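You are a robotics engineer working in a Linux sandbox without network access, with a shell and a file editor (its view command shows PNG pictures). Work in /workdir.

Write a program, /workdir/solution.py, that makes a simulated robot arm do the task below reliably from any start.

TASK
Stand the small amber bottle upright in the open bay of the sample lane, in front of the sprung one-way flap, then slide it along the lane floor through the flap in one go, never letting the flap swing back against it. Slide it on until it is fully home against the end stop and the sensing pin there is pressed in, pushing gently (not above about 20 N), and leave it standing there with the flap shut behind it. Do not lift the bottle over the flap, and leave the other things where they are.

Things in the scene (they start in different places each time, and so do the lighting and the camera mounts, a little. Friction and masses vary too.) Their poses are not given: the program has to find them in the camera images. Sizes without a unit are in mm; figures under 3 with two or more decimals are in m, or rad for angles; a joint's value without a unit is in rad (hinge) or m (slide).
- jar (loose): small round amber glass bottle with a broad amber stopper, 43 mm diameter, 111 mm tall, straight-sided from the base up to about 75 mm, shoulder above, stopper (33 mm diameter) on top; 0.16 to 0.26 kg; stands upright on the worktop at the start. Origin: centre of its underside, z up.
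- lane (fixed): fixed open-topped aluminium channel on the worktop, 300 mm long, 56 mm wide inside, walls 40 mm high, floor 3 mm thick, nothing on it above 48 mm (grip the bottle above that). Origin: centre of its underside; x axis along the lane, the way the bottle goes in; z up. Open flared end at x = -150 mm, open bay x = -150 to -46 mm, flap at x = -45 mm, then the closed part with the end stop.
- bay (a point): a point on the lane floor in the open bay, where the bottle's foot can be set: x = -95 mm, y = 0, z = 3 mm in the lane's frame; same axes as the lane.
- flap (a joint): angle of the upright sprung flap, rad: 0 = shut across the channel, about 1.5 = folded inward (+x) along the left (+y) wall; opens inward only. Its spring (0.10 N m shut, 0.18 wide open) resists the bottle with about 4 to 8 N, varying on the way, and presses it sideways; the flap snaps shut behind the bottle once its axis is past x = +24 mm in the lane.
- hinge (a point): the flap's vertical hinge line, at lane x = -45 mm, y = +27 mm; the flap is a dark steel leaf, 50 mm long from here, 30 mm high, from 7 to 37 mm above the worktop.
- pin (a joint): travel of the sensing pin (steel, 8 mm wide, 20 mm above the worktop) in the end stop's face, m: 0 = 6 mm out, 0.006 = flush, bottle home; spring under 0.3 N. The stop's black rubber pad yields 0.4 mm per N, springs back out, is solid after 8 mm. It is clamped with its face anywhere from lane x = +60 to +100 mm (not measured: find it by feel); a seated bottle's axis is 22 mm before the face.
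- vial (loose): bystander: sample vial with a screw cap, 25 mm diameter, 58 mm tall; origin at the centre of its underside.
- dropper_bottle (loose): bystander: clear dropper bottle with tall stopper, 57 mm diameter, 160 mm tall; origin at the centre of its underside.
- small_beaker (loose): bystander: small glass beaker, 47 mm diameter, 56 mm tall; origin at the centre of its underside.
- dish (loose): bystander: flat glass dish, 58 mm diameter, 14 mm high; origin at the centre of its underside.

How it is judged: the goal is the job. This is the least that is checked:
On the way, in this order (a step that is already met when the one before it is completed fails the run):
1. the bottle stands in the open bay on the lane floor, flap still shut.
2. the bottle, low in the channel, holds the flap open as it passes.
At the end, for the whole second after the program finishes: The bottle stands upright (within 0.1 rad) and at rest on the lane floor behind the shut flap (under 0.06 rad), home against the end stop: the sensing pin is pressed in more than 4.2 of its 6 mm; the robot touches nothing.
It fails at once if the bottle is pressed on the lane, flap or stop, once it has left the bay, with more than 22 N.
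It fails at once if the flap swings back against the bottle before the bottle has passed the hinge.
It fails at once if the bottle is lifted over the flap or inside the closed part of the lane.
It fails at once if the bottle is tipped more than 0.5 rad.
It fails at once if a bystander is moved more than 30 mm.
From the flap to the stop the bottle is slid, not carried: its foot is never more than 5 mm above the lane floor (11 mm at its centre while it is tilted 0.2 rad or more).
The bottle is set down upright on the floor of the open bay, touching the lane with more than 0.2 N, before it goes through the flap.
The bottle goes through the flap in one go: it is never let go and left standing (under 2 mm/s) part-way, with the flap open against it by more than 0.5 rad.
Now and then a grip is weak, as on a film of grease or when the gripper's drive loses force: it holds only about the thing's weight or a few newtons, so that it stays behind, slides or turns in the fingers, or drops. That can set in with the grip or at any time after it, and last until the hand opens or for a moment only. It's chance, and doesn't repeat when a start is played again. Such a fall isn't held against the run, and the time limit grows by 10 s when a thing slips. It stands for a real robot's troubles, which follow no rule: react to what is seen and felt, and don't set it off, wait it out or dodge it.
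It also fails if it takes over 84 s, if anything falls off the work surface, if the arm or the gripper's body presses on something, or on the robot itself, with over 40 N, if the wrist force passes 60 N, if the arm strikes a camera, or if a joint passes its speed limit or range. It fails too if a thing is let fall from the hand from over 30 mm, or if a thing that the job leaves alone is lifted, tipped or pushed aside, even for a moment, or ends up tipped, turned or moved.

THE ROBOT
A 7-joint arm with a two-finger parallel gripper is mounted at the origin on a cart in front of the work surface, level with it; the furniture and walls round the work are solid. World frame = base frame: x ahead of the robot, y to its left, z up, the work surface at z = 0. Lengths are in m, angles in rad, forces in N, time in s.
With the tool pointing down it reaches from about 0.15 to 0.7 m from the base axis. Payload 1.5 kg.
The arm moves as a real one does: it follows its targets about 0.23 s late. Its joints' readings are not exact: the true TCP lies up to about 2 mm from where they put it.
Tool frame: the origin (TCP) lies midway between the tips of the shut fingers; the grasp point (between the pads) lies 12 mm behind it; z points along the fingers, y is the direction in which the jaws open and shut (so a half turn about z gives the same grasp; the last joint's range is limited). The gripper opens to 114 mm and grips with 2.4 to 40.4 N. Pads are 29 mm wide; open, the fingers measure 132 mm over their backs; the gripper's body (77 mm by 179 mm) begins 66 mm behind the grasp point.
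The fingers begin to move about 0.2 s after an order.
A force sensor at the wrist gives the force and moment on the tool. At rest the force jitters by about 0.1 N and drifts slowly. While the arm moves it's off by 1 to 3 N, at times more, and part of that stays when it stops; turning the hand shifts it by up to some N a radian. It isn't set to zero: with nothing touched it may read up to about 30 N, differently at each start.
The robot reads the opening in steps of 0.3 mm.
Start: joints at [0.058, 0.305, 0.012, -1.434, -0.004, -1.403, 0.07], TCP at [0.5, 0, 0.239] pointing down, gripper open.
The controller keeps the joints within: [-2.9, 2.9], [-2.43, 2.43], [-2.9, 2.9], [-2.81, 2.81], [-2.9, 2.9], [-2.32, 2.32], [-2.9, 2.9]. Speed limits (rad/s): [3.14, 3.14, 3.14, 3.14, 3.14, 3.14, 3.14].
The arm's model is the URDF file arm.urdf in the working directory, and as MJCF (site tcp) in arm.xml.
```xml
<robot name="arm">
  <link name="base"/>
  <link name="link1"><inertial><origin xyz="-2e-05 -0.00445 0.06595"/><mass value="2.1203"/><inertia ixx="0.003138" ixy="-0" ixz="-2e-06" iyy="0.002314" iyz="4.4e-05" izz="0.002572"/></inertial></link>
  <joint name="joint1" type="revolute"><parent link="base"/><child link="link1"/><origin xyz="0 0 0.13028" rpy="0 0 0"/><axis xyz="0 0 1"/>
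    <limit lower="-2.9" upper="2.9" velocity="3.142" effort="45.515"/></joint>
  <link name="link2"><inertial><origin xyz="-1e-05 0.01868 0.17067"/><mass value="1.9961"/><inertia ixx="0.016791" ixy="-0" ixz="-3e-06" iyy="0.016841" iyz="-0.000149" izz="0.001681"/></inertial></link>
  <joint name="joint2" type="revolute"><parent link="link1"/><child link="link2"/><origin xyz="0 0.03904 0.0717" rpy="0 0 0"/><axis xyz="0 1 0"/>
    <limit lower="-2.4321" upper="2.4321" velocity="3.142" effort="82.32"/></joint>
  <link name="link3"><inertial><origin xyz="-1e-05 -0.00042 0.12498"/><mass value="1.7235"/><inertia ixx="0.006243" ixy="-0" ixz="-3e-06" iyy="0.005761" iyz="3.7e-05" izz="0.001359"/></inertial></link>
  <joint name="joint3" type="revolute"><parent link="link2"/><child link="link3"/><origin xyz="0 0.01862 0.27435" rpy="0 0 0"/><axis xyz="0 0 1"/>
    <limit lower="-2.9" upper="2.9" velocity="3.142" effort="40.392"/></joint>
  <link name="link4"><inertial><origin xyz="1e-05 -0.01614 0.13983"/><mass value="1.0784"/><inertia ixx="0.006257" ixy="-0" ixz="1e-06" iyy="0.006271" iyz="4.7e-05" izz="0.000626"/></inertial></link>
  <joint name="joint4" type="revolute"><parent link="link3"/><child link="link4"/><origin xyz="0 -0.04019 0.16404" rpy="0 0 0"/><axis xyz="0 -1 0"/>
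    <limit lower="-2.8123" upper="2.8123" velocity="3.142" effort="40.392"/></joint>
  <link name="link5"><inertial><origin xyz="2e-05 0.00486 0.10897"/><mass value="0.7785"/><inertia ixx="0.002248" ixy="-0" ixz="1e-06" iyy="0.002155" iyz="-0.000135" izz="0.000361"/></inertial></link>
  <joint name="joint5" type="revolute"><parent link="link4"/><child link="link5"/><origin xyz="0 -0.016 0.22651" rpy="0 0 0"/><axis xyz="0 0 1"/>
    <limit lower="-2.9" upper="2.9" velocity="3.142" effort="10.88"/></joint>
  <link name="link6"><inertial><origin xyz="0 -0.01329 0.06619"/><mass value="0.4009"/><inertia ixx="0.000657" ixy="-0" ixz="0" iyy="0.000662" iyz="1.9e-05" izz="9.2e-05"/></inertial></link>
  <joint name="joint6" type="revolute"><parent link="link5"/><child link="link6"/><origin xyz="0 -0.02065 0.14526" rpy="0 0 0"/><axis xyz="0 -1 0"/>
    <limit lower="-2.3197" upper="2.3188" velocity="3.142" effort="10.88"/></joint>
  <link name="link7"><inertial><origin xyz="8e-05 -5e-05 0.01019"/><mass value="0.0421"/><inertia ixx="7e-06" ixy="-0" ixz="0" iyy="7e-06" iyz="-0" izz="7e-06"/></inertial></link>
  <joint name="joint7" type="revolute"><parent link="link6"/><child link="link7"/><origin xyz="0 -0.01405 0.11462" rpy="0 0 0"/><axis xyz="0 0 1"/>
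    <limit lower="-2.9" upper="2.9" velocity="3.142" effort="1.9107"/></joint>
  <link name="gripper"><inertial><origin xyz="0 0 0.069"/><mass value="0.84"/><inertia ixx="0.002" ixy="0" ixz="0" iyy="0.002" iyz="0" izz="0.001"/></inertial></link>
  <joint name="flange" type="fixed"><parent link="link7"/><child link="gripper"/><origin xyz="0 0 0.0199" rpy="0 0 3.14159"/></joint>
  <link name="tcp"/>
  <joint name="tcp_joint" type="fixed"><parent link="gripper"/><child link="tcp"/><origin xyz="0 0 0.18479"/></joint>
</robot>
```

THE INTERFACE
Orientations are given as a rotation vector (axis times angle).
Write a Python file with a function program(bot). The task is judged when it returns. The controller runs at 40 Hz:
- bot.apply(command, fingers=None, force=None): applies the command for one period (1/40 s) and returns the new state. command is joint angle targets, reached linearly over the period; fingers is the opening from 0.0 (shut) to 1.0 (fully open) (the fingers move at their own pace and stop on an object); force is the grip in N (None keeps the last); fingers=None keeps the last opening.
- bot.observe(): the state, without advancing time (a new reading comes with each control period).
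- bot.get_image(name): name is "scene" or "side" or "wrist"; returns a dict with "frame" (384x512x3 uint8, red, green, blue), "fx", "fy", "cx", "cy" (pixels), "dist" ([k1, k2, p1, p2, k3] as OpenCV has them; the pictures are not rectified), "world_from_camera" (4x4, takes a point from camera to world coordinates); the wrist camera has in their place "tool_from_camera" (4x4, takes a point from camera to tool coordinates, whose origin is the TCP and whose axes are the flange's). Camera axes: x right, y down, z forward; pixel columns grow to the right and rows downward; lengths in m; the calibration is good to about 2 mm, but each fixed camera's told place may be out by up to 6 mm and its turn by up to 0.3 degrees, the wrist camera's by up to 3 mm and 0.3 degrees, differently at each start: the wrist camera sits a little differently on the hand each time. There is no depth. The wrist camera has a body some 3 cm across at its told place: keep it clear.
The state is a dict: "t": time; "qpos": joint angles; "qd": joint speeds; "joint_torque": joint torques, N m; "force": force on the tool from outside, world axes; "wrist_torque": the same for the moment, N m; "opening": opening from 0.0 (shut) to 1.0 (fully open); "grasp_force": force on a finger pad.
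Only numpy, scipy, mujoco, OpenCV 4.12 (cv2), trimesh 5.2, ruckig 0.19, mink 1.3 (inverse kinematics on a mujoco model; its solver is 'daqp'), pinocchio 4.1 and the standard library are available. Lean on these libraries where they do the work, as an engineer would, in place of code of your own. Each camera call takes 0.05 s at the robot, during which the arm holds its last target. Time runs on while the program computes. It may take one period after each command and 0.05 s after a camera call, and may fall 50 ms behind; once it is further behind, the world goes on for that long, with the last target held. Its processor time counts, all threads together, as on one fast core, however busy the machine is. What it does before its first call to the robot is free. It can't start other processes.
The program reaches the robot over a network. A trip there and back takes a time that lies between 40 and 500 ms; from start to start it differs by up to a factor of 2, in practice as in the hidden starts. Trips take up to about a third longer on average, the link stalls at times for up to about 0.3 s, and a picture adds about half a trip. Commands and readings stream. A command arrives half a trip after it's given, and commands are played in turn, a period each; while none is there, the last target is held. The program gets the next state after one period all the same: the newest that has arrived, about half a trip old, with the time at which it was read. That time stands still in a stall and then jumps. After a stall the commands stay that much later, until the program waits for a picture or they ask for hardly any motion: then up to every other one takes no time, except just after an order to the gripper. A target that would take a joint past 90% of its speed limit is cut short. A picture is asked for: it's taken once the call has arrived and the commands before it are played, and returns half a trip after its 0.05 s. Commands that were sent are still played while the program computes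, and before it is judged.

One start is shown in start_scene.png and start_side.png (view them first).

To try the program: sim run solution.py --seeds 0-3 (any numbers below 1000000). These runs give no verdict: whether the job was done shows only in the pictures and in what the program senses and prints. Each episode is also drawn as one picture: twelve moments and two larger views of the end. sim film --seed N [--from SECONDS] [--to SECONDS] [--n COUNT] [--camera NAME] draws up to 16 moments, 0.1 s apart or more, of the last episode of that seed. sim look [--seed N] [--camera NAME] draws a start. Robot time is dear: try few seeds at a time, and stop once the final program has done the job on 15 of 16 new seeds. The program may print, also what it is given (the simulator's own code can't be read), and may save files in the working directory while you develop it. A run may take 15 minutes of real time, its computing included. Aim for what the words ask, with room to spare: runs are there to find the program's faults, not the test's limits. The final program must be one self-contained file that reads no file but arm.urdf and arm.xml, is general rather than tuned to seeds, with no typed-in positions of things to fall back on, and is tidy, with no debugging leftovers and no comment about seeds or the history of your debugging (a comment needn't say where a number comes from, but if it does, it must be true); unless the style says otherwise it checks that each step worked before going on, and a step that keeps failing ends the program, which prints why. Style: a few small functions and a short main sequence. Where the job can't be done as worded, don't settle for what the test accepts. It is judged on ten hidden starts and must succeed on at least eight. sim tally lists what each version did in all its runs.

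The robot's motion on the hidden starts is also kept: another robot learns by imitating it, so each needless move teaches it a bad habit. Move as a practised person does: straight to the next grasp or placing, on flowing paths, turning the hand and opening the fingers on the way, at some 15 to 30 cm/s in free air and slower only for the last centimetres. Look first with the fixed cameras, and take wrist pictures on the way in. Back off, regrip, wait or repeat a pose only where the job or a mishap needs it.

View /workdir/start_scene.png

View /workdir/start_side.png

```bash
cd /workdir; ls -la; cat arm.xml; sim --help; sim run --help; sim look --help; nproc
```

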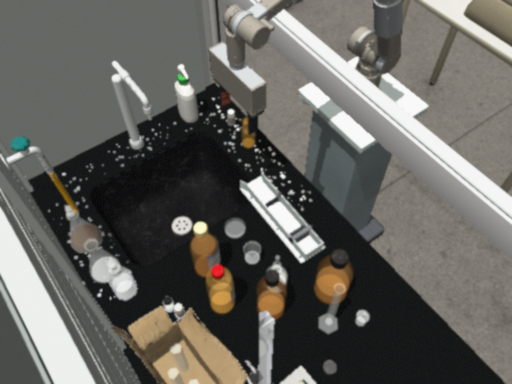

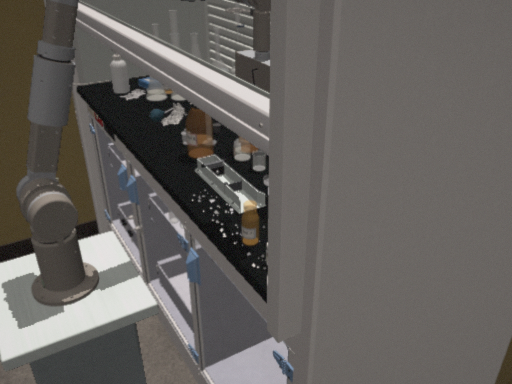

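```text
total 616
drwxr-xr-x  3 agent agent   4096 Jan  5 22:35 .
drwxr-xr-x 23 root  root    4096 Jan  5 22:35 ..
-rw-r--r--  1 agent agent   3461 Jan  1  1970 arm.urdf
-rw-r--r--  1 agent agent   2403 Jan  1  1970 arm.xml
drwxr-xr-x  2 agent agent   4096 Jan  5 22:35 pics
-rw-r--r--  1 agent agent 302342 Jan  1  1970 start_scene.png
-rw-r--r--  1 agent agent 306720 Jan  1  1970 start_side.png
<mujoco model="arm">
  <compiler angle="radian" eulerseq="XYZ"/>
  <worldbody>
    <body name="link1" pos="0 0 0.13028" euler="0 0 0">
      <joint name="joint1" axis="0 0 1" range="-2.9 2.9" armature="0.22"/>
      <inertial pos="-2e-05 -0.00445 0.06595" mass="2.1203" fullinertia="0.003138 0.002314 0.002572 -0 -2e-06 4.4e-05"/>
      <body name="link2" pos="0 0.03904 0.0717" euler="0 0 0">
        <joint name="joint2" axis="0 1 0" range="-2.4321 2.4321" armature="0.391"/>
        <inertial pos="-1e-05 0.01868 0.17067" mass="1.9961" fullinertia="0.016791 0.016841 0.001681 -0 -3e-06 -0.000149"/>
        <body name="link3" pos="0 0.01862 0.27435" euler="0 0 0">
          <joint name="joint3" axis="0 0 1" range="-2.9 2.9" armature="0.102"/>
          <inertial pos="-1e-05 -0.00042 0.12498" mass="1.7235" fullinertia="0.006243 0.005761 0.001359 -0 -3e-06 3.7e-05"/>
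          <body name="link4" pos="0 -0.04019 0.16404" euler="0 0 0">
            <joint name="joint4" axis="0 -1 0" range="-2.8123 2.8123" armature="0.101"/>
            <inertial pos="1e-05 -0.01614 0.13983" mass="1.0784" fullinertia="0.006257 0.006271 0.000626 -0 1e-06 4.7e-05"/>
            <body name="link5" pos="0 -0.016 0.22651" euler="0 0 0">
              <joint name="joint5" axis="0 0 1" range="-2.9 2.9" armature="0.0219"/>
              <inertial pos="2e-05 0.00486 0.10897" mass="0.7785" fullinertia="0.002248 0.002155 0.000361 -0 1e-06 -0.000135"/>
              <body name="link6" pos="0 -0.02065 0.14526" euler="0 0 0">
                <joint name="joint6" axis="0 -1 0" range="-2.3197 2.3188" armature="0.0215"/>
                <inertial pos="0 -0.01329 0.06619" mass="0.4009" fullinertia="0.000657 0.000662 9.2e-05 -0 0 1.9e-05"/>
                <body name="link7" pos="0 -0.01405 0.11462" euler="0 0 0">
                  <joint name="joint7" axis="0 0 1" range="-2.9 2.9" armature="0.00223"/>
                  <inertial pos="8e-05 -5e-05 0.01019" mass="0.0421" fullinertia="7e-06 7e-06 7e-06 -0 0 -0"/>
                  <body name="gripper" pos="0 0 0.0199" euler="0 0 3.14159">
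                    <inertial pos="0 0 0.069" mass="0.84" diaginertia="0.002 0.002 0.001"/>
                    <site name="tcp" pos="0 0 0.18479"/>
                  </body>
                </body>
              </body>
            </body>
          </body>
        </body>
      </body>
    </body>
  </worldbody>
</mujoco>usage: sim [-h] {run,look,film,tally} ...

positional arguments:
  {run,look,film,tally}

options:
  -h, --help            show this help message and exit
usage: sim run [-h] [--seeds SEEDS] [--film] program

positional arguments:
  program

options:
  -h, --help     show this help message and exit
  --seeds SEEDS
  --film
usage: sim look [-h] [--seed SEED] [--camera CAMERA]

options:
  -h, --help       show this help message and exit
  --seed SEED
  --camera CAMERA
4
```

```bash
cd /workdir; for s in 1 2 3; do sim look --seed $s; done; sim look --seed 1 --camera wrist; ls pics
mkdir -p d; cat > grab.py <<'E'
import numpy as np, pickle, time, os
def program(bot):
    s=bot.observe(); print(s)
    d={n:bot.get_image(n) for n in ("scene","side","wrist")}
    d['s']=bot.observe(); print(d['s']['t'])
    for n in ("scene","side","wrist"):
        print(n,{k:(np.round(v,4)) for k,v in d[n].items() if k!='frame'})
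    pickle.dump(d,open('d/g_%d.pkl'%(time.time()*1000),'wb'))
E
sim run grab.py --seeds 0-0
```

```text
picture: /workdir/pics/look_1.png
picture: /workdir/pics/look_2.png
picture: /workdir/pics/look_3.png
picture: /workdir/pics/look_4.png
look_1.png
look_2.png
look_3.png
look_4.png
seed 0: ran (2.28 s)
  peaks (forces smoothed over 0.04 s; joint_speed as a share of its limit): {'wrist_N': 0.01, 'joint_speed': 0.0}
  printed:
    {'t': 0.0, 'qpos': array([ 5.88314747e-02,  3.04905196e-01,  1.44932959e-02, -1.43392696e+00,
           -3.62987049e-04, -1.40002902e+00,  6.82863561e-02]), 'qd': array([-0.00149041, -0.00120072, -0.0014345 ,  0.00094793, -0.00150616,
            0.0017818 , -0.00178109]), 'joint_torque': array([-9.20700218e-02, -1.99922220e+01, -5.95652227e-01,  1.05838929e+01,
           -3.95351672e-01,  7.71438429e-04,  3.11816045e-02]), 'force': array([ 2.59341489,  4.73697395, -7.91863845]), 'wrist_torque': array([ 0.08350297, -0.06811766, -0.01522097]), 'grasp_force': 0.0, 'opening': 1.0000000000000002}
    0.8833
    scene {'fx': np.float64(513.2068), 'fy': np.float64(513.2068), 'cx': np.float64(250.8284), 'cy': np.float64(187.8631), 'dist': array([0.0771, 0.    , 0.    , 0.    , 0.    ]), 'world_from_camera': array([[-0.8029,  0.4922, -0.3364,  1.0167],
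           [ 0.5961,  0.6537, -0.4662,  0.7654],
           [-0.0096, -0.5748, -0.8182,  1.261 ],
           [ 0.    ,  0.    ,  0.    ,  1.    ]])}
    side {'fx': np.float64(482.6818), 'fy': np.float64(482.6818), 'cx': np.float64(263.5742), 'cy': np.float64(190.2147), 'dist': array([-0.0377,  0.    ,  0.    ,  0.    ,  0.    ]), 'world_from_camera': array([[ 0.8409, -0.2681,  0.4701, -0.0819],
           [-0.5408, -0.3824,  0.7492, -0.9112],
           [-0.0211, -0.8842, -0.4666,  0.6599],
           [ 0.    ,  0.    ,  0.    ,  1.    ]])}
    wrist {'fx': np.float64(283.7618), 'fy': np.float64(283.7618), 'cx': np.float64(254.6233), 'cy': np.float64(191.8161), 'dist': array([0.0249, 0.    , 0.    , 0.    , 0.    ]), 'tool_from_camera': array([[ 4.000e-04, -9.631e-01, -2.691e-01,  7.550e-02],
           [ 1.000e+00,  2.000e-04,  6.000e-04, -5.600e-03],
           [-5.000e-04, -2.691e-01,  9.631e-01, -1.648e-01],
           [ 0.000e+00,  0.000e+00,  0.000e+00,  1.000e+00]])}
1 run
```

View /workdir/pics/look_1.png

View /workdir/pics/look_2.png

View /workdir/pics/look_4.png

```bash
cd /workdir; ls pics d; sim tally; python -c "import cv2,mujoco,mink,ruckig,matplotlib"
```

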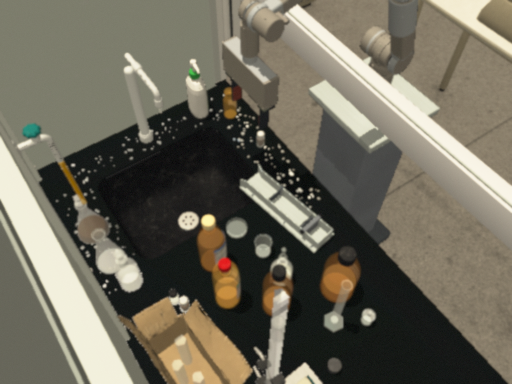

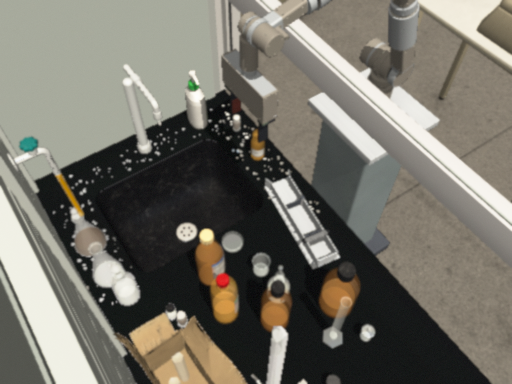

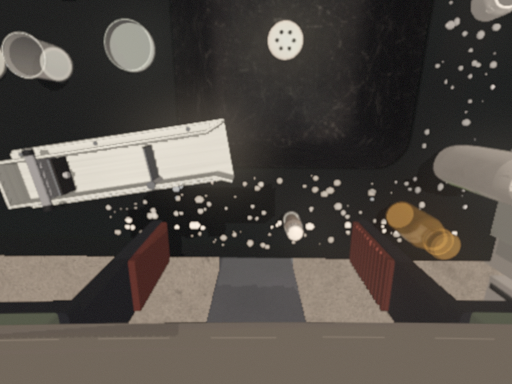

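```text
d:
g_1799188566845.pkl

pics:
look_1.png
look_2.png
look_3.png
look_4.png
version 1, grab.py: 1 runs, on seeds 0; peak wrist force 0 N, highest fall 0 mm, largest shift of a thing to be left alone 1 mm
The program as it stands hasn't run.
Traceback (most recent call last):
  File "<string>", line 1, in <module>
    import cv2,mujoco,mink,ruckig,matplotlib
ModuleNotFoundError: No module named 'matplotlib'
```

```bash
cd /workdir; mv d/g_*.pkl d/s0.pkl; cat > grab.py <<'E'
import numpy as np, pickle
def program(bot):
    d={n:bot.get_image(n) for n in ("scene","side","wrist")}
    d['s']=bot.observe(); print(d['s']['t'])
    pickle.dump(d,open('d/g.pkl','wb'))
E
for s in 1 2 3 4 5 6 7 8 9 10 11; do sim run grab.py --seeds $s | sed -n '1p;4p'; mv d/g.pkl d/s$s.pkl; done
cat > mont.py <<'E'
import pickle,cv2,numpy as np
D=[pickle.load(open(f'd/s{i}.pkl','rb')) for i in range(12)]
for n in ("scene","side","wrist"):
    ims=[d[n]['frame'][:,:,::-1] for d in D]
    cv2.imwrite(f'pics/m_{n}.png',np.vstack([np.hstack(ims[i:i+4]) for i in (0,4,8)]))
E
python mont.py
```

View /workdir/pics/m_wrist.png

View /workdir/pics/m_scene.png

View /workdir/pics/m_side.png

```text
seed 1: ran (2.93 s)
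    1.4667
seed 2: ran (2.77 s)
    1.325
seed 3: ran (2.68 s)
    1.225
seed 4: ran (2.46 s)
    1.0333
seed 5: ran (2.85 s)
    1.3917
seed 6: ran (2.76 s)
    1.3083
seed 7: ran (2.51 s)
    1.0917
seed 8: ran (2.39 s)
    0.9917
seed 9: ran (2.58 s)
    1.1583
seed 10: ran (2.41 s)
    0.9083
seed 11: ran (2.57 s)
    1.1333
```

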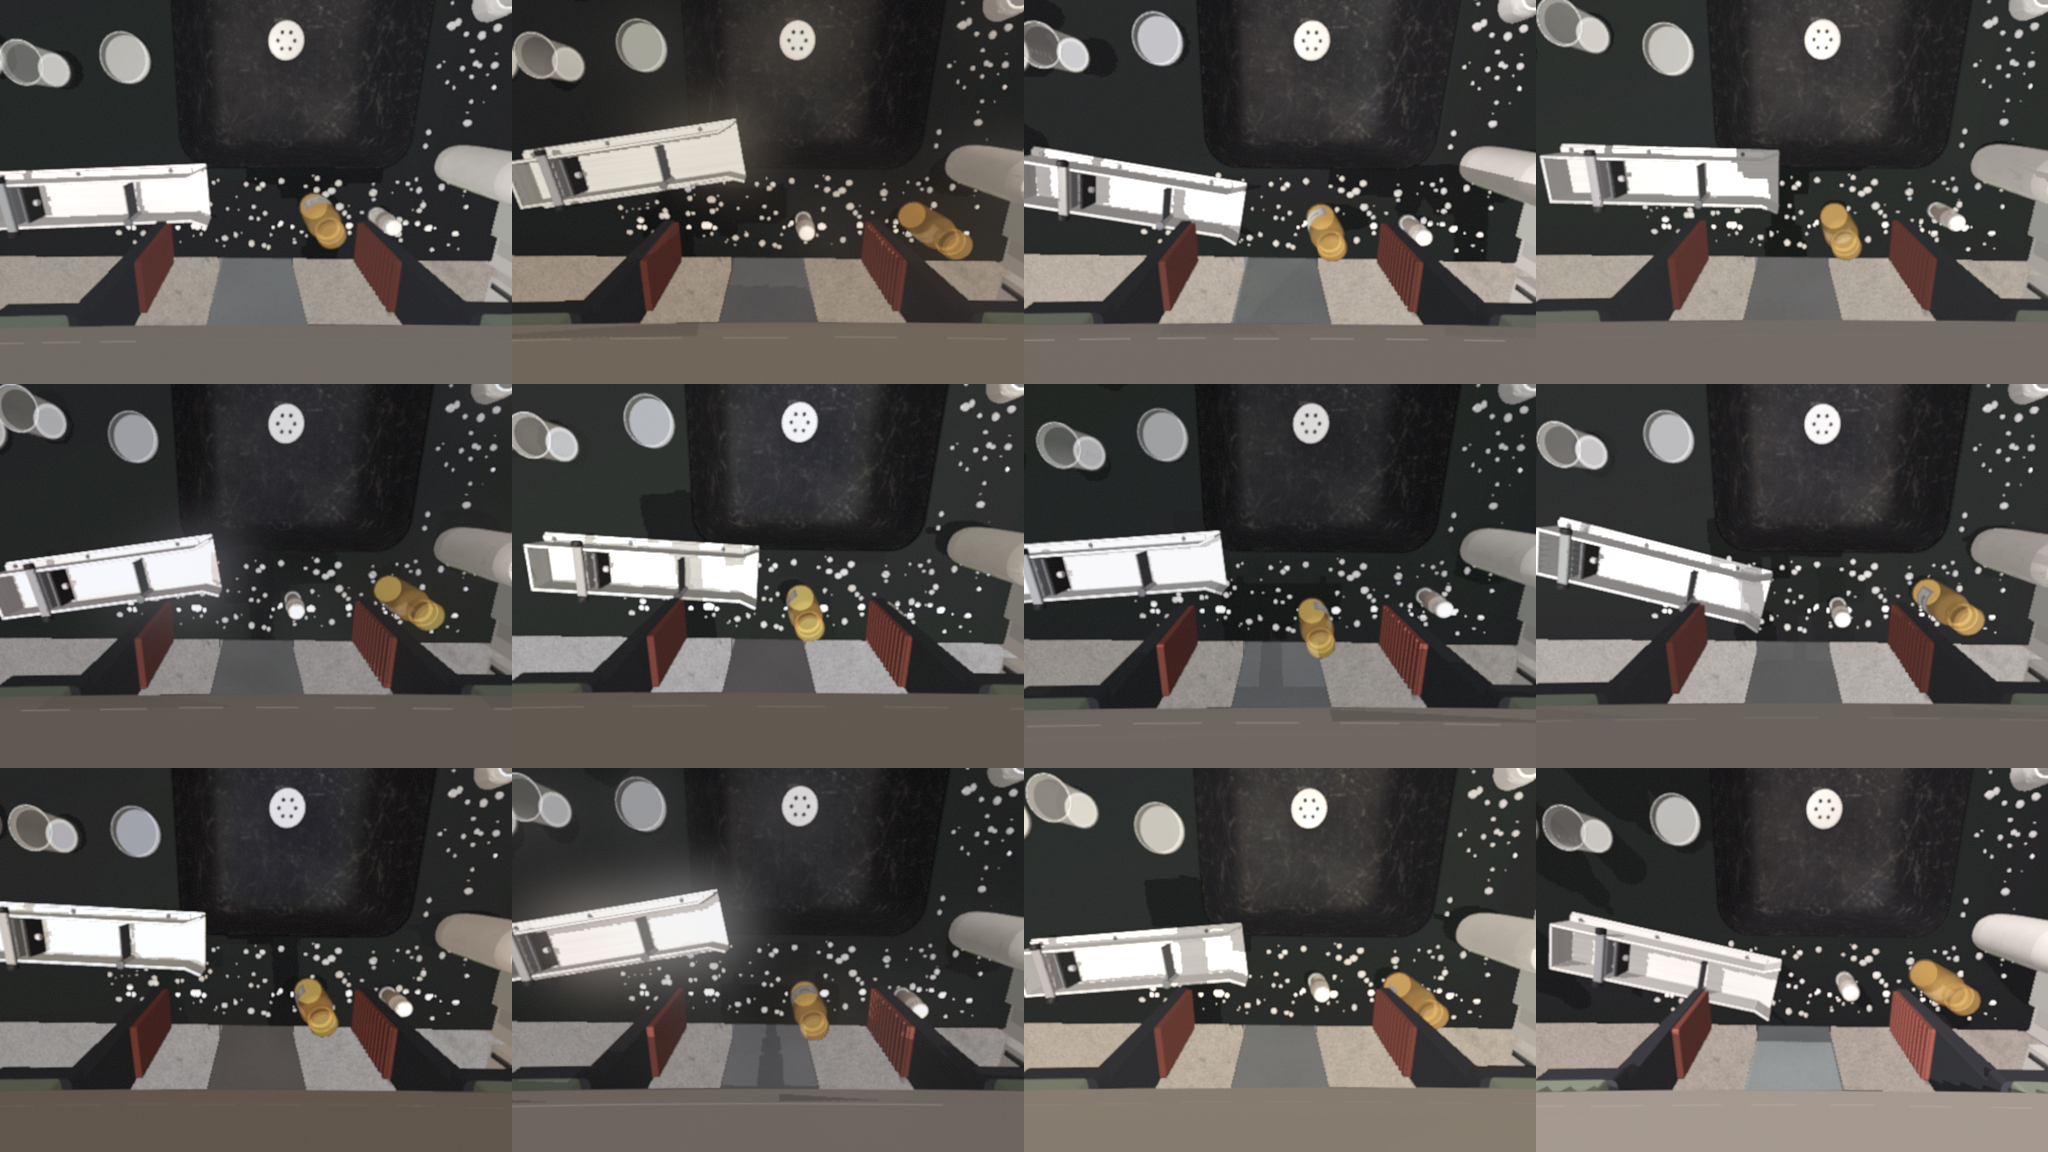

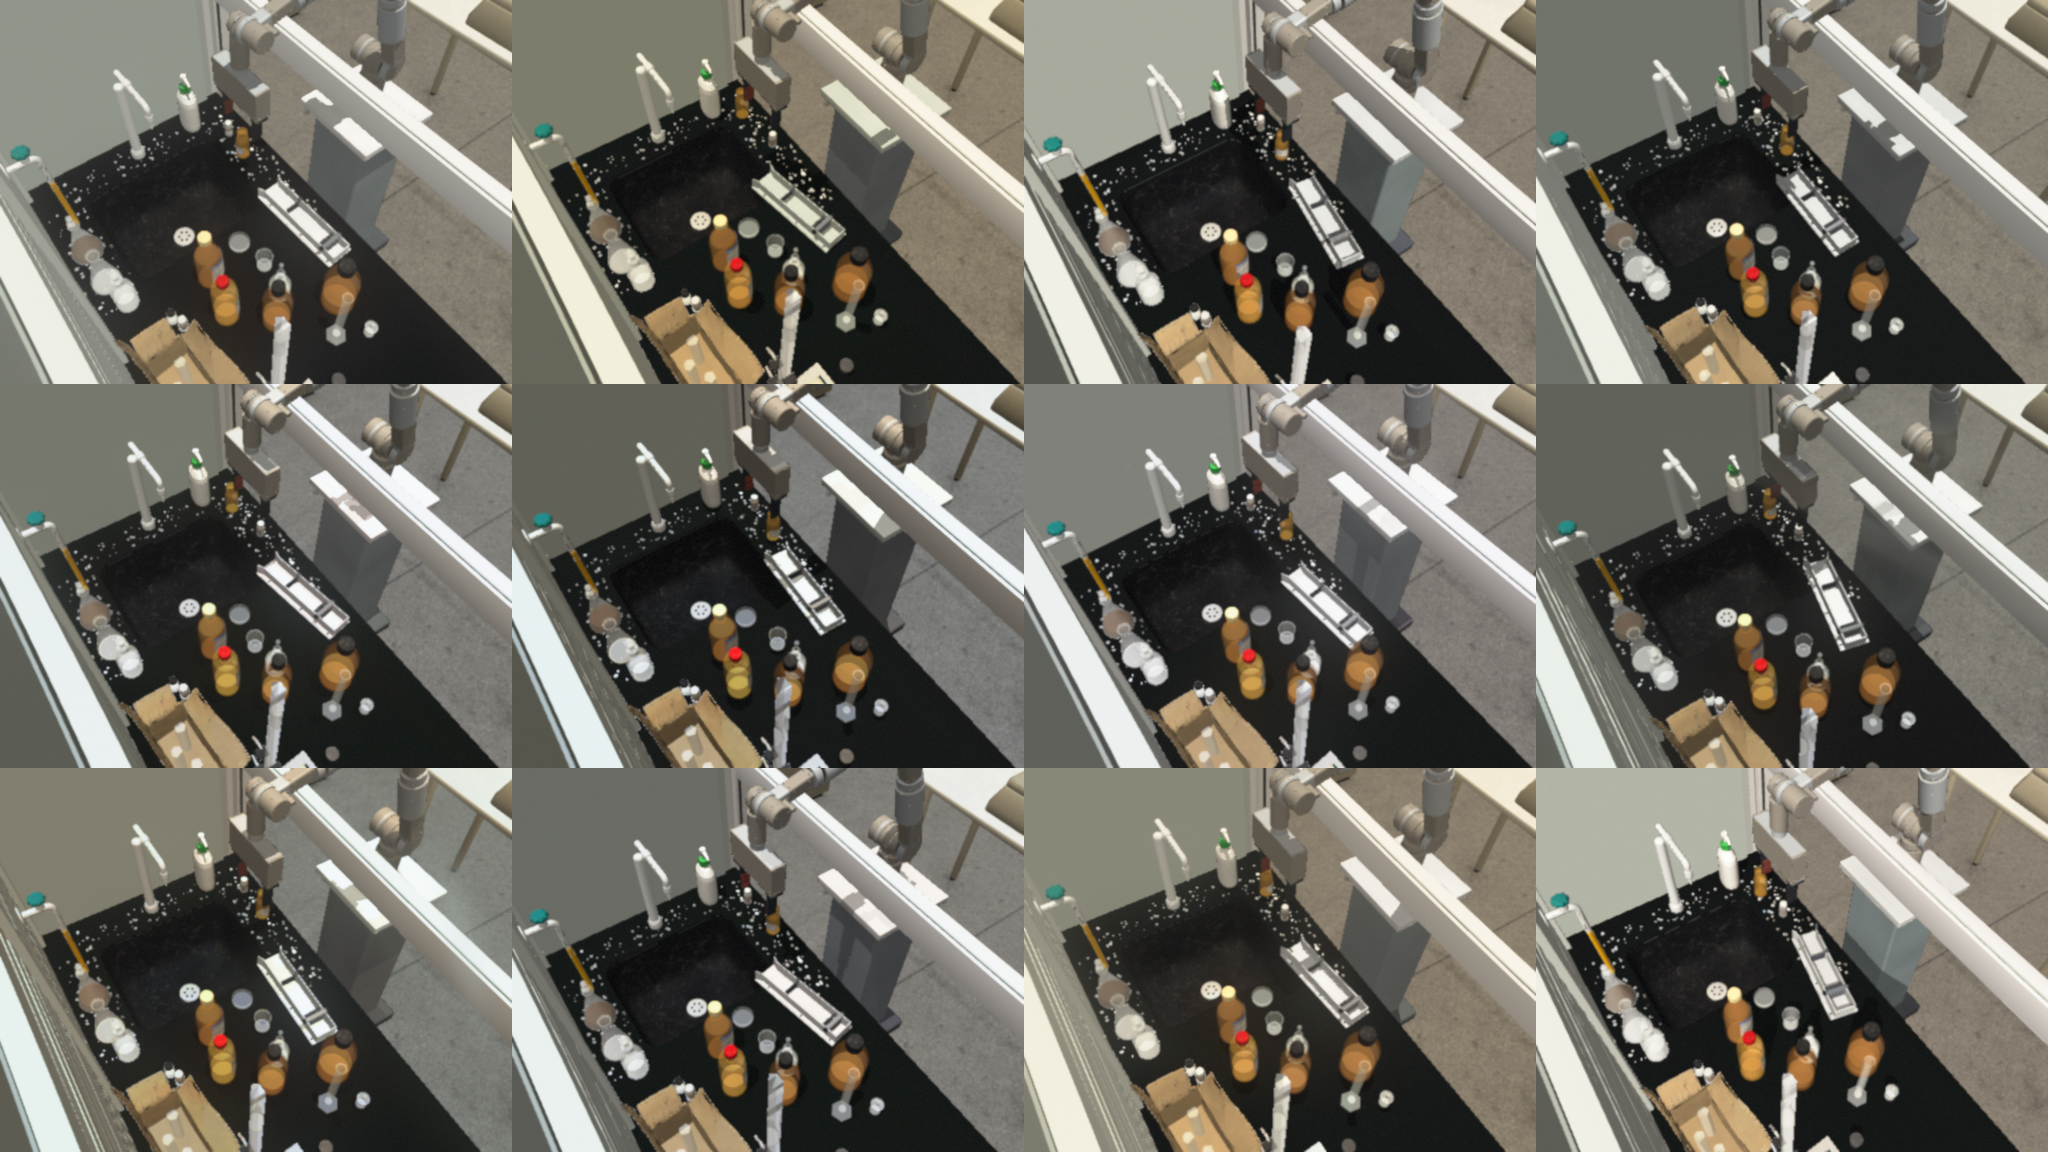

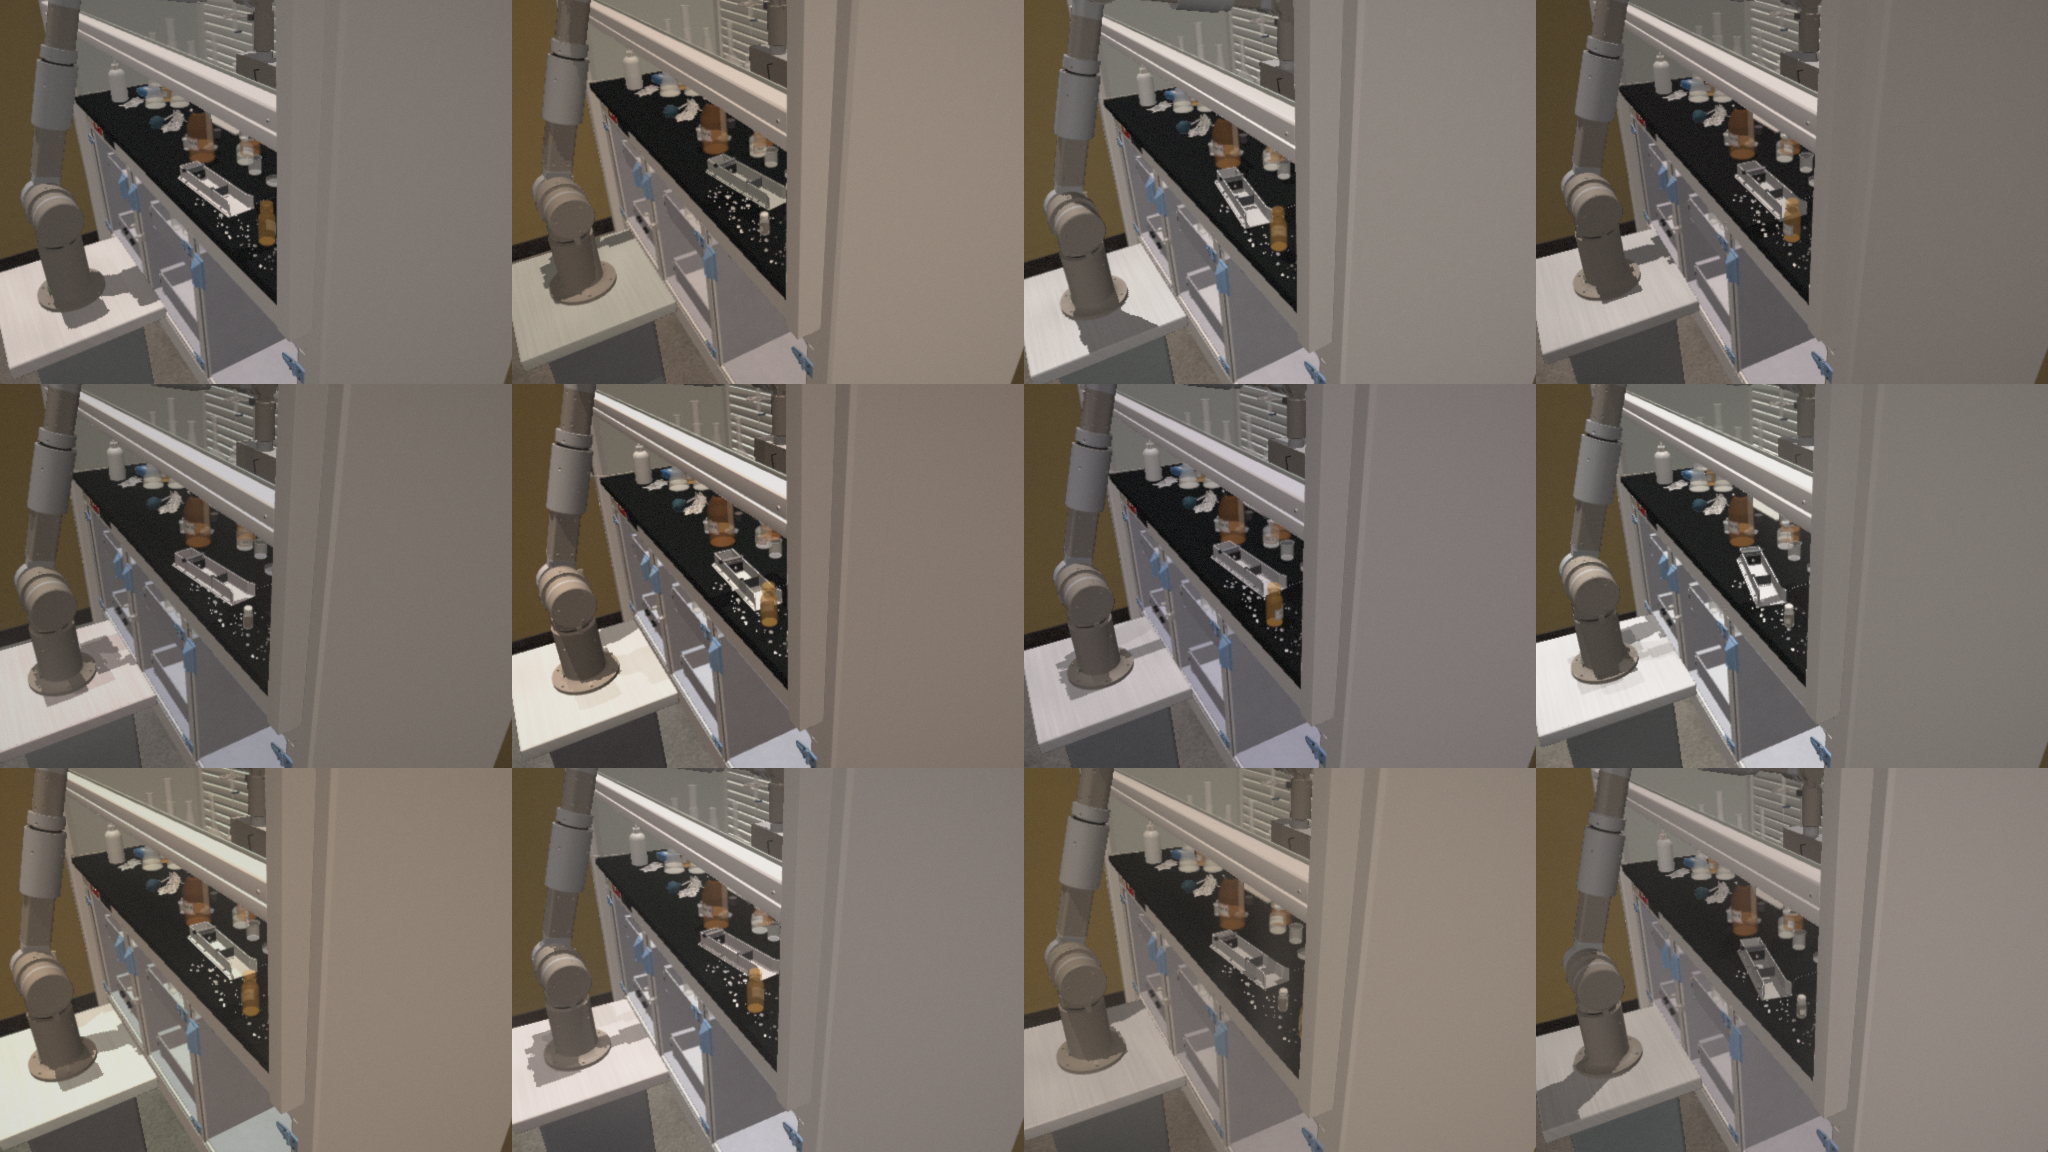

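```bash
cd /workdir; cat > u.py <<'E'
import pickle,cv2,numpy as np,mujoco
np.set_printoptions(precision=4,suppress=True,linewidth=160)
M=mujoco.MjModel.from_xml_path('arm.xml'); DA=mujoco.MjData(M)
def fk(q):
    DA.qpos[:]=q; mujoco.mj_kinematics(M,DA); T=np.eye(4); T[:3,:3]=DA.site_xmat[0].reshape(3,3); T[:3,3]=DA.site_xpos[0]; return T
def load(i):
    d=pickle.load(open(f'd/s{i}.pkl','rb')); d['wrist']['world_from_camera']=fk(d['s']['qpos'])@d['wrist']['tool_from_camera']; return d
def K(c): return np.array([[c['fx'],0,c['cx']],[0,c['fy'],c['cy']],[0,0,1]])
def proj(c,P):
    T=np.linalg.inv(c['world_from_camera']); P=np.asarray(P,float).reshape(-1,3)@T[:3,:3].T+T[:3,3]
    return cv2.projectPoints(P,np.zeros(3),np.zeros(3),K(c),np.array(c['dist']))[0][:,0]
def ray(c,uv):
    x=cv2.undistortPoints(np.array(uv,float).reshape(-1,1,2),K(c),np.array(c['dist']))[:,0]; T=c['world_from_camera']
    return T[:3,3],np.c_[x,np.ones(len(x))]@T[:3,:3].T
def hit(c,uv,z=0,ax=2):
    o,r=ray(c,uv); return o+r*((z-o[ax])/r[:,ax])[:,None]
E
python - <<'E'
from u import *
d=load(5)
for n in ('scene','side','wrist'): cv2.imwrite(f'pics/b_{n}.png',cv2.resize(d[n]['frame'][:,:,::-1],None,fx=3,fy=3,interpolation=cv2.INTER_CUBIC))
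print(fk(d['s']['qpos'])); print(DA.xpos); print(d['wrist']['world_from_camera'])
for i in range(12): print(load(i)['wrist']['tool_from_camera'][:3,3], load(i)['wrist']['fx'],fk(load(i)['s']['qpos'])[:3,3])
E
```

View /workdir/pics/b_scene.png

View /workdir/pics/b_side.png

View /workdir/pics/b_wrist.png

```text
[[ 1.      0.0044  0.0026  0.501 ]
 [ 0.0044 -1.      0.0042  0.0029]
 [ 0.0026 -0.0042 -1.      0.2384]
 [ 0.      0.      0.      1.    ]]
[[ 0.      0.      0.    ]
 [ 0.      0.      0.1303]
 [-0.0023  0.039   0.202 ]
 [ 0.0788  0.0624  0.4637]
 [ 0.1309  0.0252  0.62  ]
 [ 0.3548  0.0256  0.5821]
 [ 0.4991  0.0155  0.5577]
 [ 0.5004  0.002   0.443 ]
 [ 0.5005  0.0021  0.4231]]
[[ 0.0048 -0.9638 -0.2665  0.576 ]
 [-1.     -0.0056  0.0023  0.0081]
 [-0.0037  0.2665 -0.9638  0.4033]
 [ 0.      0.      0.      1.    ]]
[ 0.0755 -0.0056 -0.1648] 283.761813790288 [0.501  0.0029 0.2384]
[ 0.0755 -0.0056 -0.1648] 283.761813790288 [0.501  0.0029 0.2384]
[ 0.0755 -0.0056 -0.1648] 283.761813790288 [0.501  0.0029 0.2384]
[ 0.0755 -0.0056 -0.1648] 283.761813790288 [0.501  0.0029 0.2384]
[ 0.0755 -0.0056 -0.1648] 283.761813790288 [0.501  0.0029 0.2384]
[ 0.0755 -0.0056 -0.1648] 283.761813790288 [0.501  0.0029 0.2384]
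[ 0.0755 -0.0056 -0.1648] 283.761813790288 [0.501  0.0029 0.2384]
[ 0.0755 -0.0056 -0.1648] 283.761813790288 [0.501  0.0029 0.2384]
[ 0.0755 -0.0056 -0.1648] 283.761813790288 [0.501  0.0029 0.2384]
[ 0.0755 -0.0056 -0.1648] 283.761813790288 [0.501  0.0029 0.2384]
[ 0.0755 -0.0056 -0.1648] 283.761813790288 [0.501  0.0029 0.2384]
[ 0.0755 -0.0056 -0.1648] 283.761813790288 [0.501  0.0029 0.2384]
```

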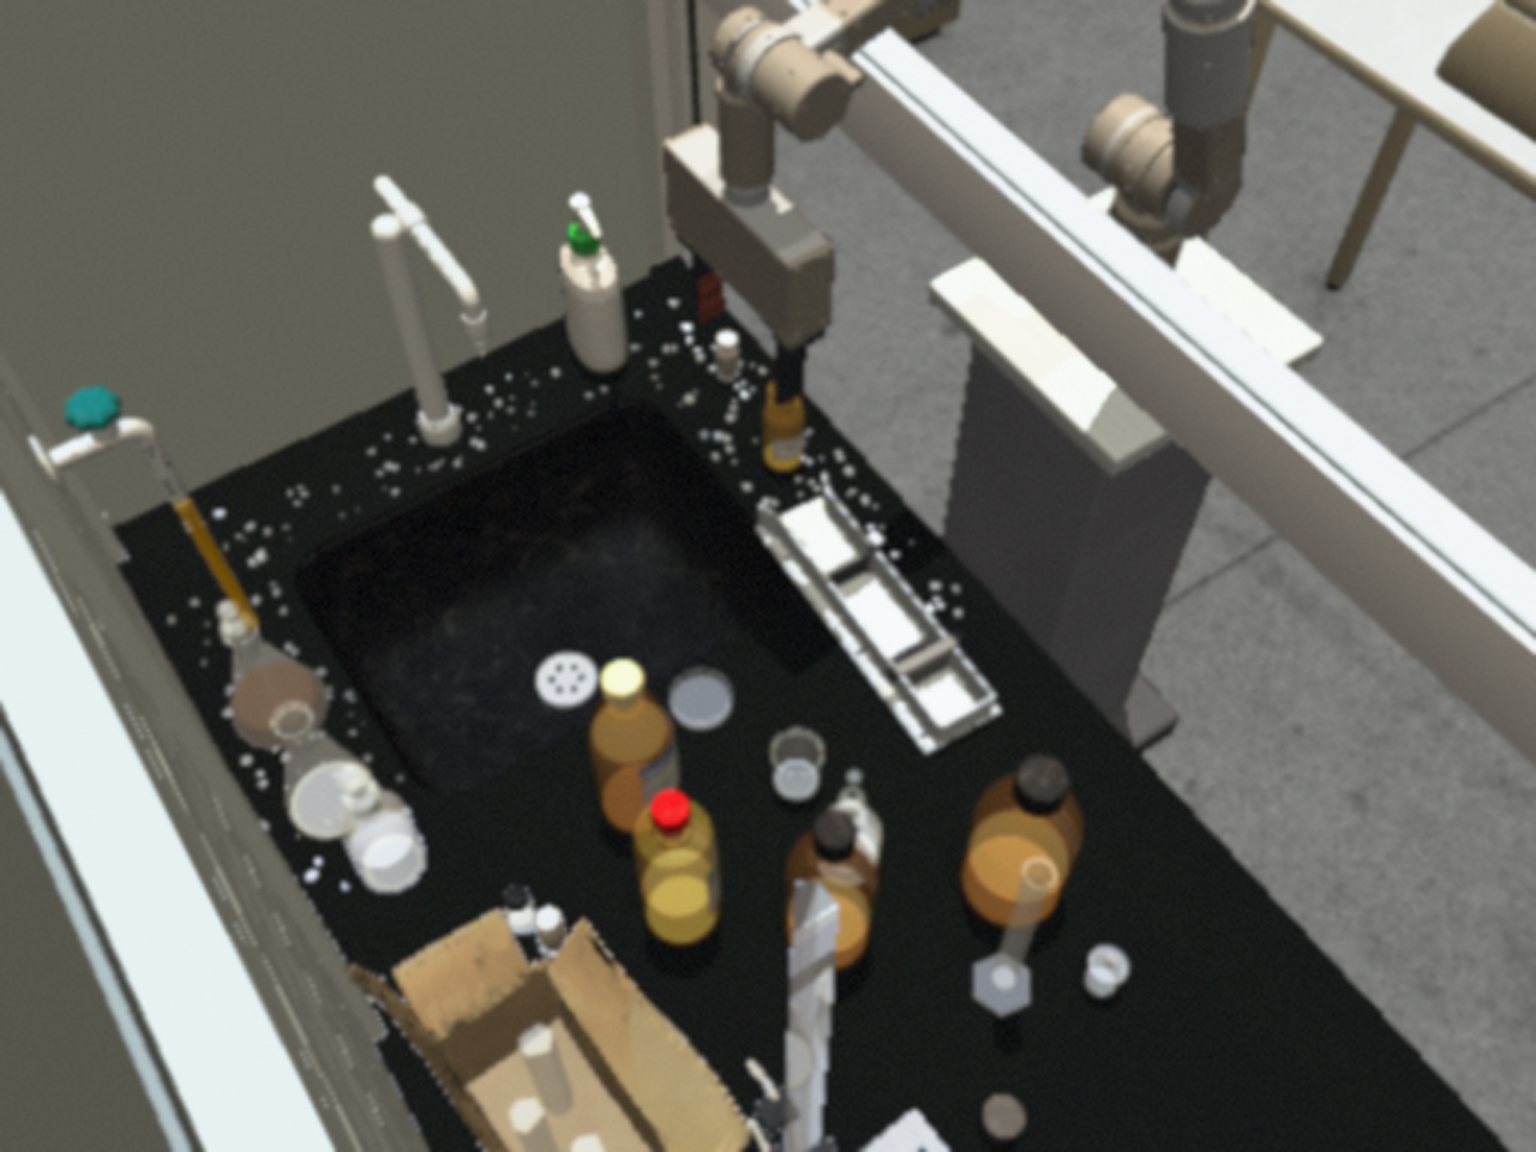

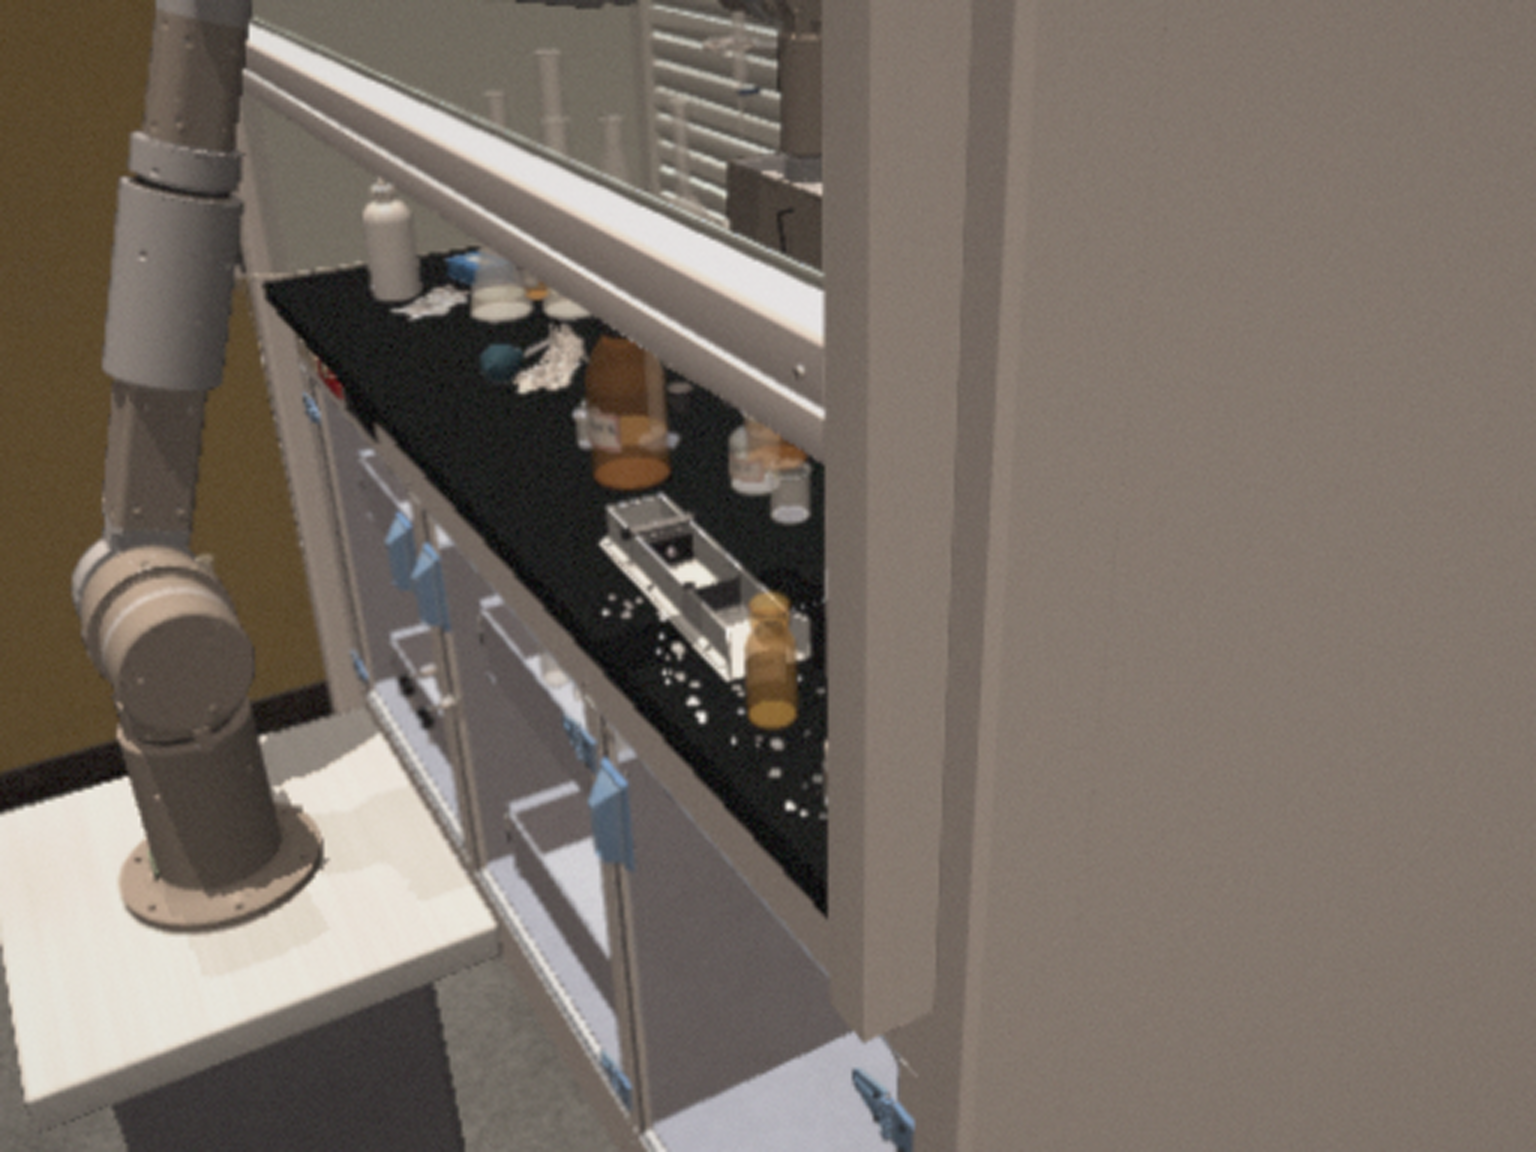

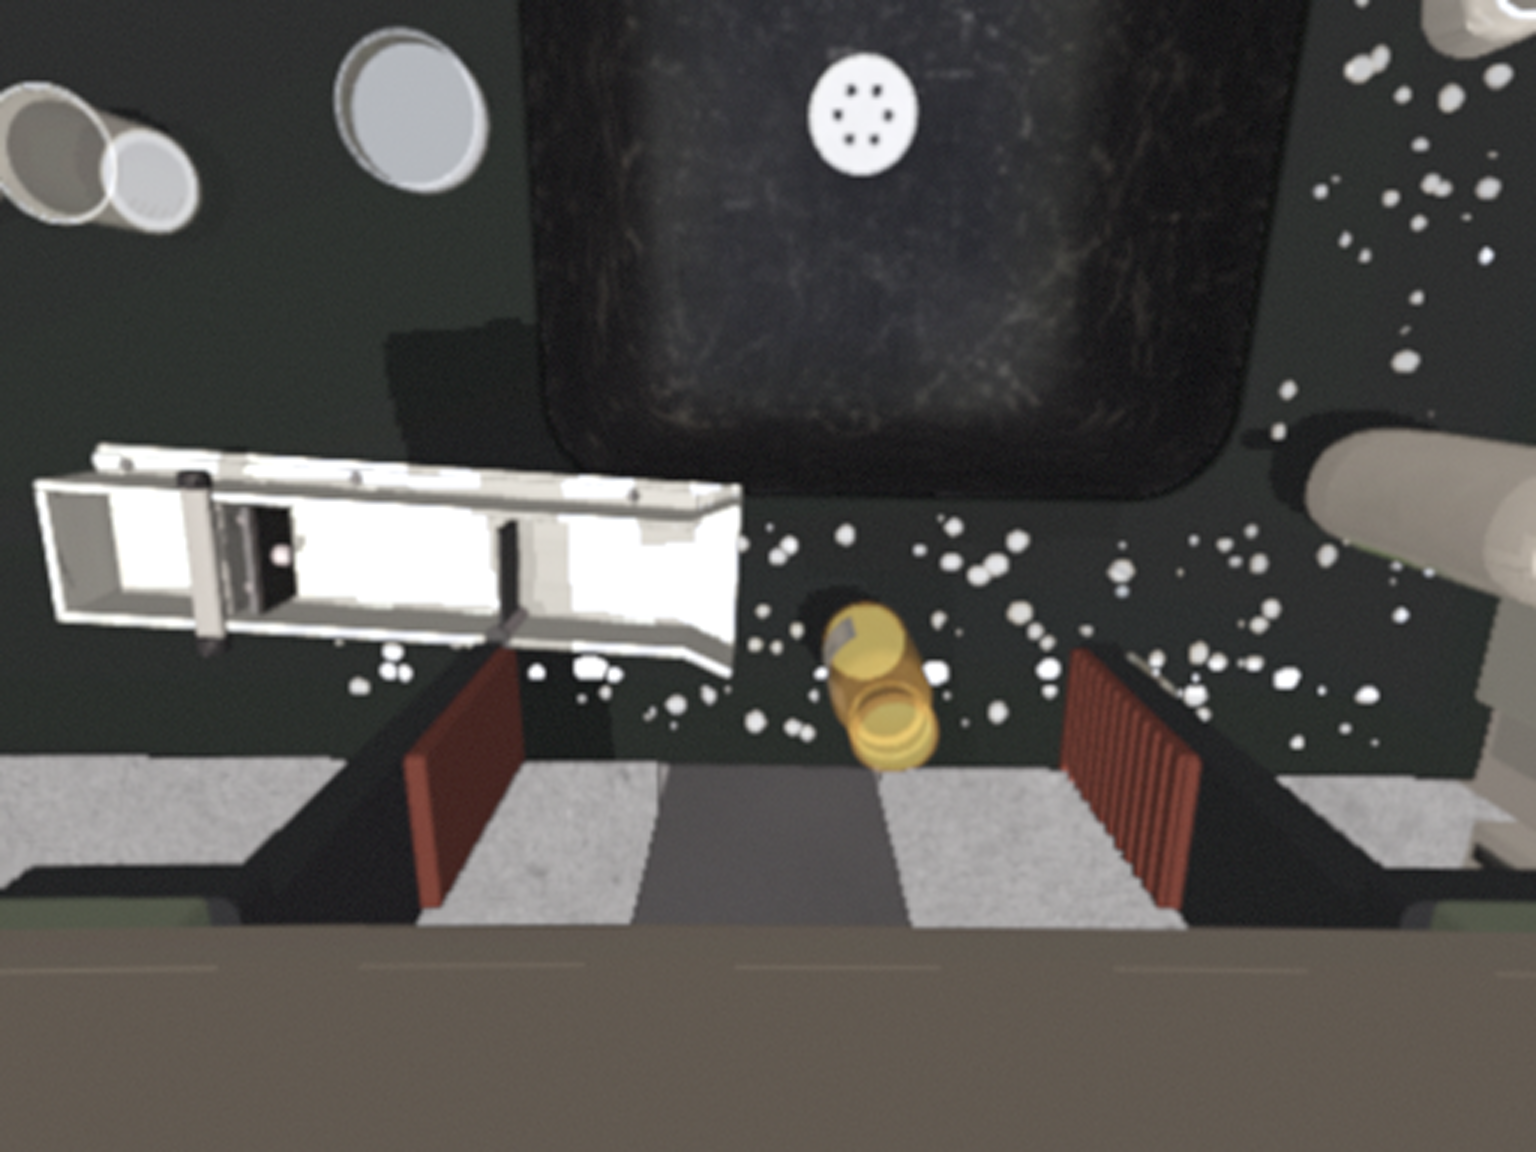

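```bash
cd /workdir; python - <<'E'
from u import *
d=load(5)
f=lambda p:(np.array(p,float)+.5)/3-.5
for n,name,pts in (('scene','up',[(890,30),(1536,590)]),('scene','mid',[(860,62),(1536,655)]),('scene','low',[(840,130),(1536,765)]),('side','up',[(250,15),(825,275)]),('side','low',[(245,95),(825,465)])):
    for x in (.28,.32,.36,.40): print(n,name,x,hit(d[n],f(pts),x,0)[:,1:].ravel())
w=d['wrist']
print('edge',hit(w,f([(100,755),(1400,778)])))
print('post',hit(w,f([(1480,775),(1480,700),(1500,600)])))
print('soap',hit(w,f([(1308,495),(1370,432),(1370,550)])))
print('jar',hit(w,f([(865,640)]),.003),hit(w,f([(895,735)]),.111))
print('lane top',hit(w,f([(35,482),(58,620),(685,657),(730,677),(740,487),(700,510)]),.04))
print('lane bot',hit(w,f([(97,445),(740,485),(738,640)]),.003))
E
```

```text
scene up 0.28 [-0.1139  0.4141  0.5947  0.4042]
scene up 0.32 [-0.0651  0.4597  0.6054  0.4504]
scene up 0.36 [-0.0163  0.5053  0.6161  0.4965]
scene up 0.4 [0.0325 0.551  0.6267 0.5427]
scene mid 0.28 [-0.1537  0.3566  0.619   0.3556]
scene mid 0.32 [-0.1027  0.4053  0.6284  0.4044]
scene mid 0.36 [-0.0518  0.454   0.6377  0.4532]
scene mid 0.4 [-0.0009  0.5027  0.6471  0.5019]
scene low 0.28 [-0.1789  0.2627  0.6629  0.2669]
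scene low 0.32 [-0.1266  0.3164  0.6699  0.3204]
scene low 0.36 [-0.0743  0.3702  0.6769  0.374 ]
scene low 0.4 [-0.0221  0.424   0.6839  0.4275]
side up 0.28 [ 0.8201  0.4845 -0.3735  0.4819]
side up 0.32 [ 1.0285  0.4624 -0.3083  0.4594]
side up 0.36 [ 1.2368  0.4403 -0.2432  0.437 ]
side up 0.4 [ 1.4452  0.4181 -0.1781  0.4146]
side low 0.28 [ 0.9328  0.3845 -0.372   0.3882]
side low 0.32 [ 1.1547  0.3504 -0.3067  0.3545]
side low 0.36 [ 1.3766  0.3162 -0.2414  0.3208]
side low 0.4 [ 1.5984  0.2821 -0.176   0.2871]
edge [[ 0.3671  0.351   0.    ]
 [ 0.3584 -0.3193  0.    ]]
post [[ 0.3608 -0.3587  0.    ]
 [ 0.4023 -0.3497  0.    ]
 [ 0.4547 -0.3475  0.    ]]
soap [[ 0.506  -0.2477  0.    ]
 [ 0.5355 -0.2705  0.    ]
 [ 0.4794 -0.2814  0.    ]]
jar [[ 0.4328 -0.0409  0.003 ]] [[ 0.4338 -0.0402  0.111 ]]
lane top [[0.5153 0.3184 0.04  ]
 [0.4537 0.3221 0.04  ]
 [0.4373 0.0451 0.04  ]
 [0.4277 0.0247 0.04  ]
 [0.5154 0.0199 0.04  ]
 [0.5053 0.0373 0.04  ]]
lane bot [[0.5266 0.3182 0.003 ]
 [0.5102 0.0211 0.003 ]
 [0.4324 0.0223 0.003 ]]
```

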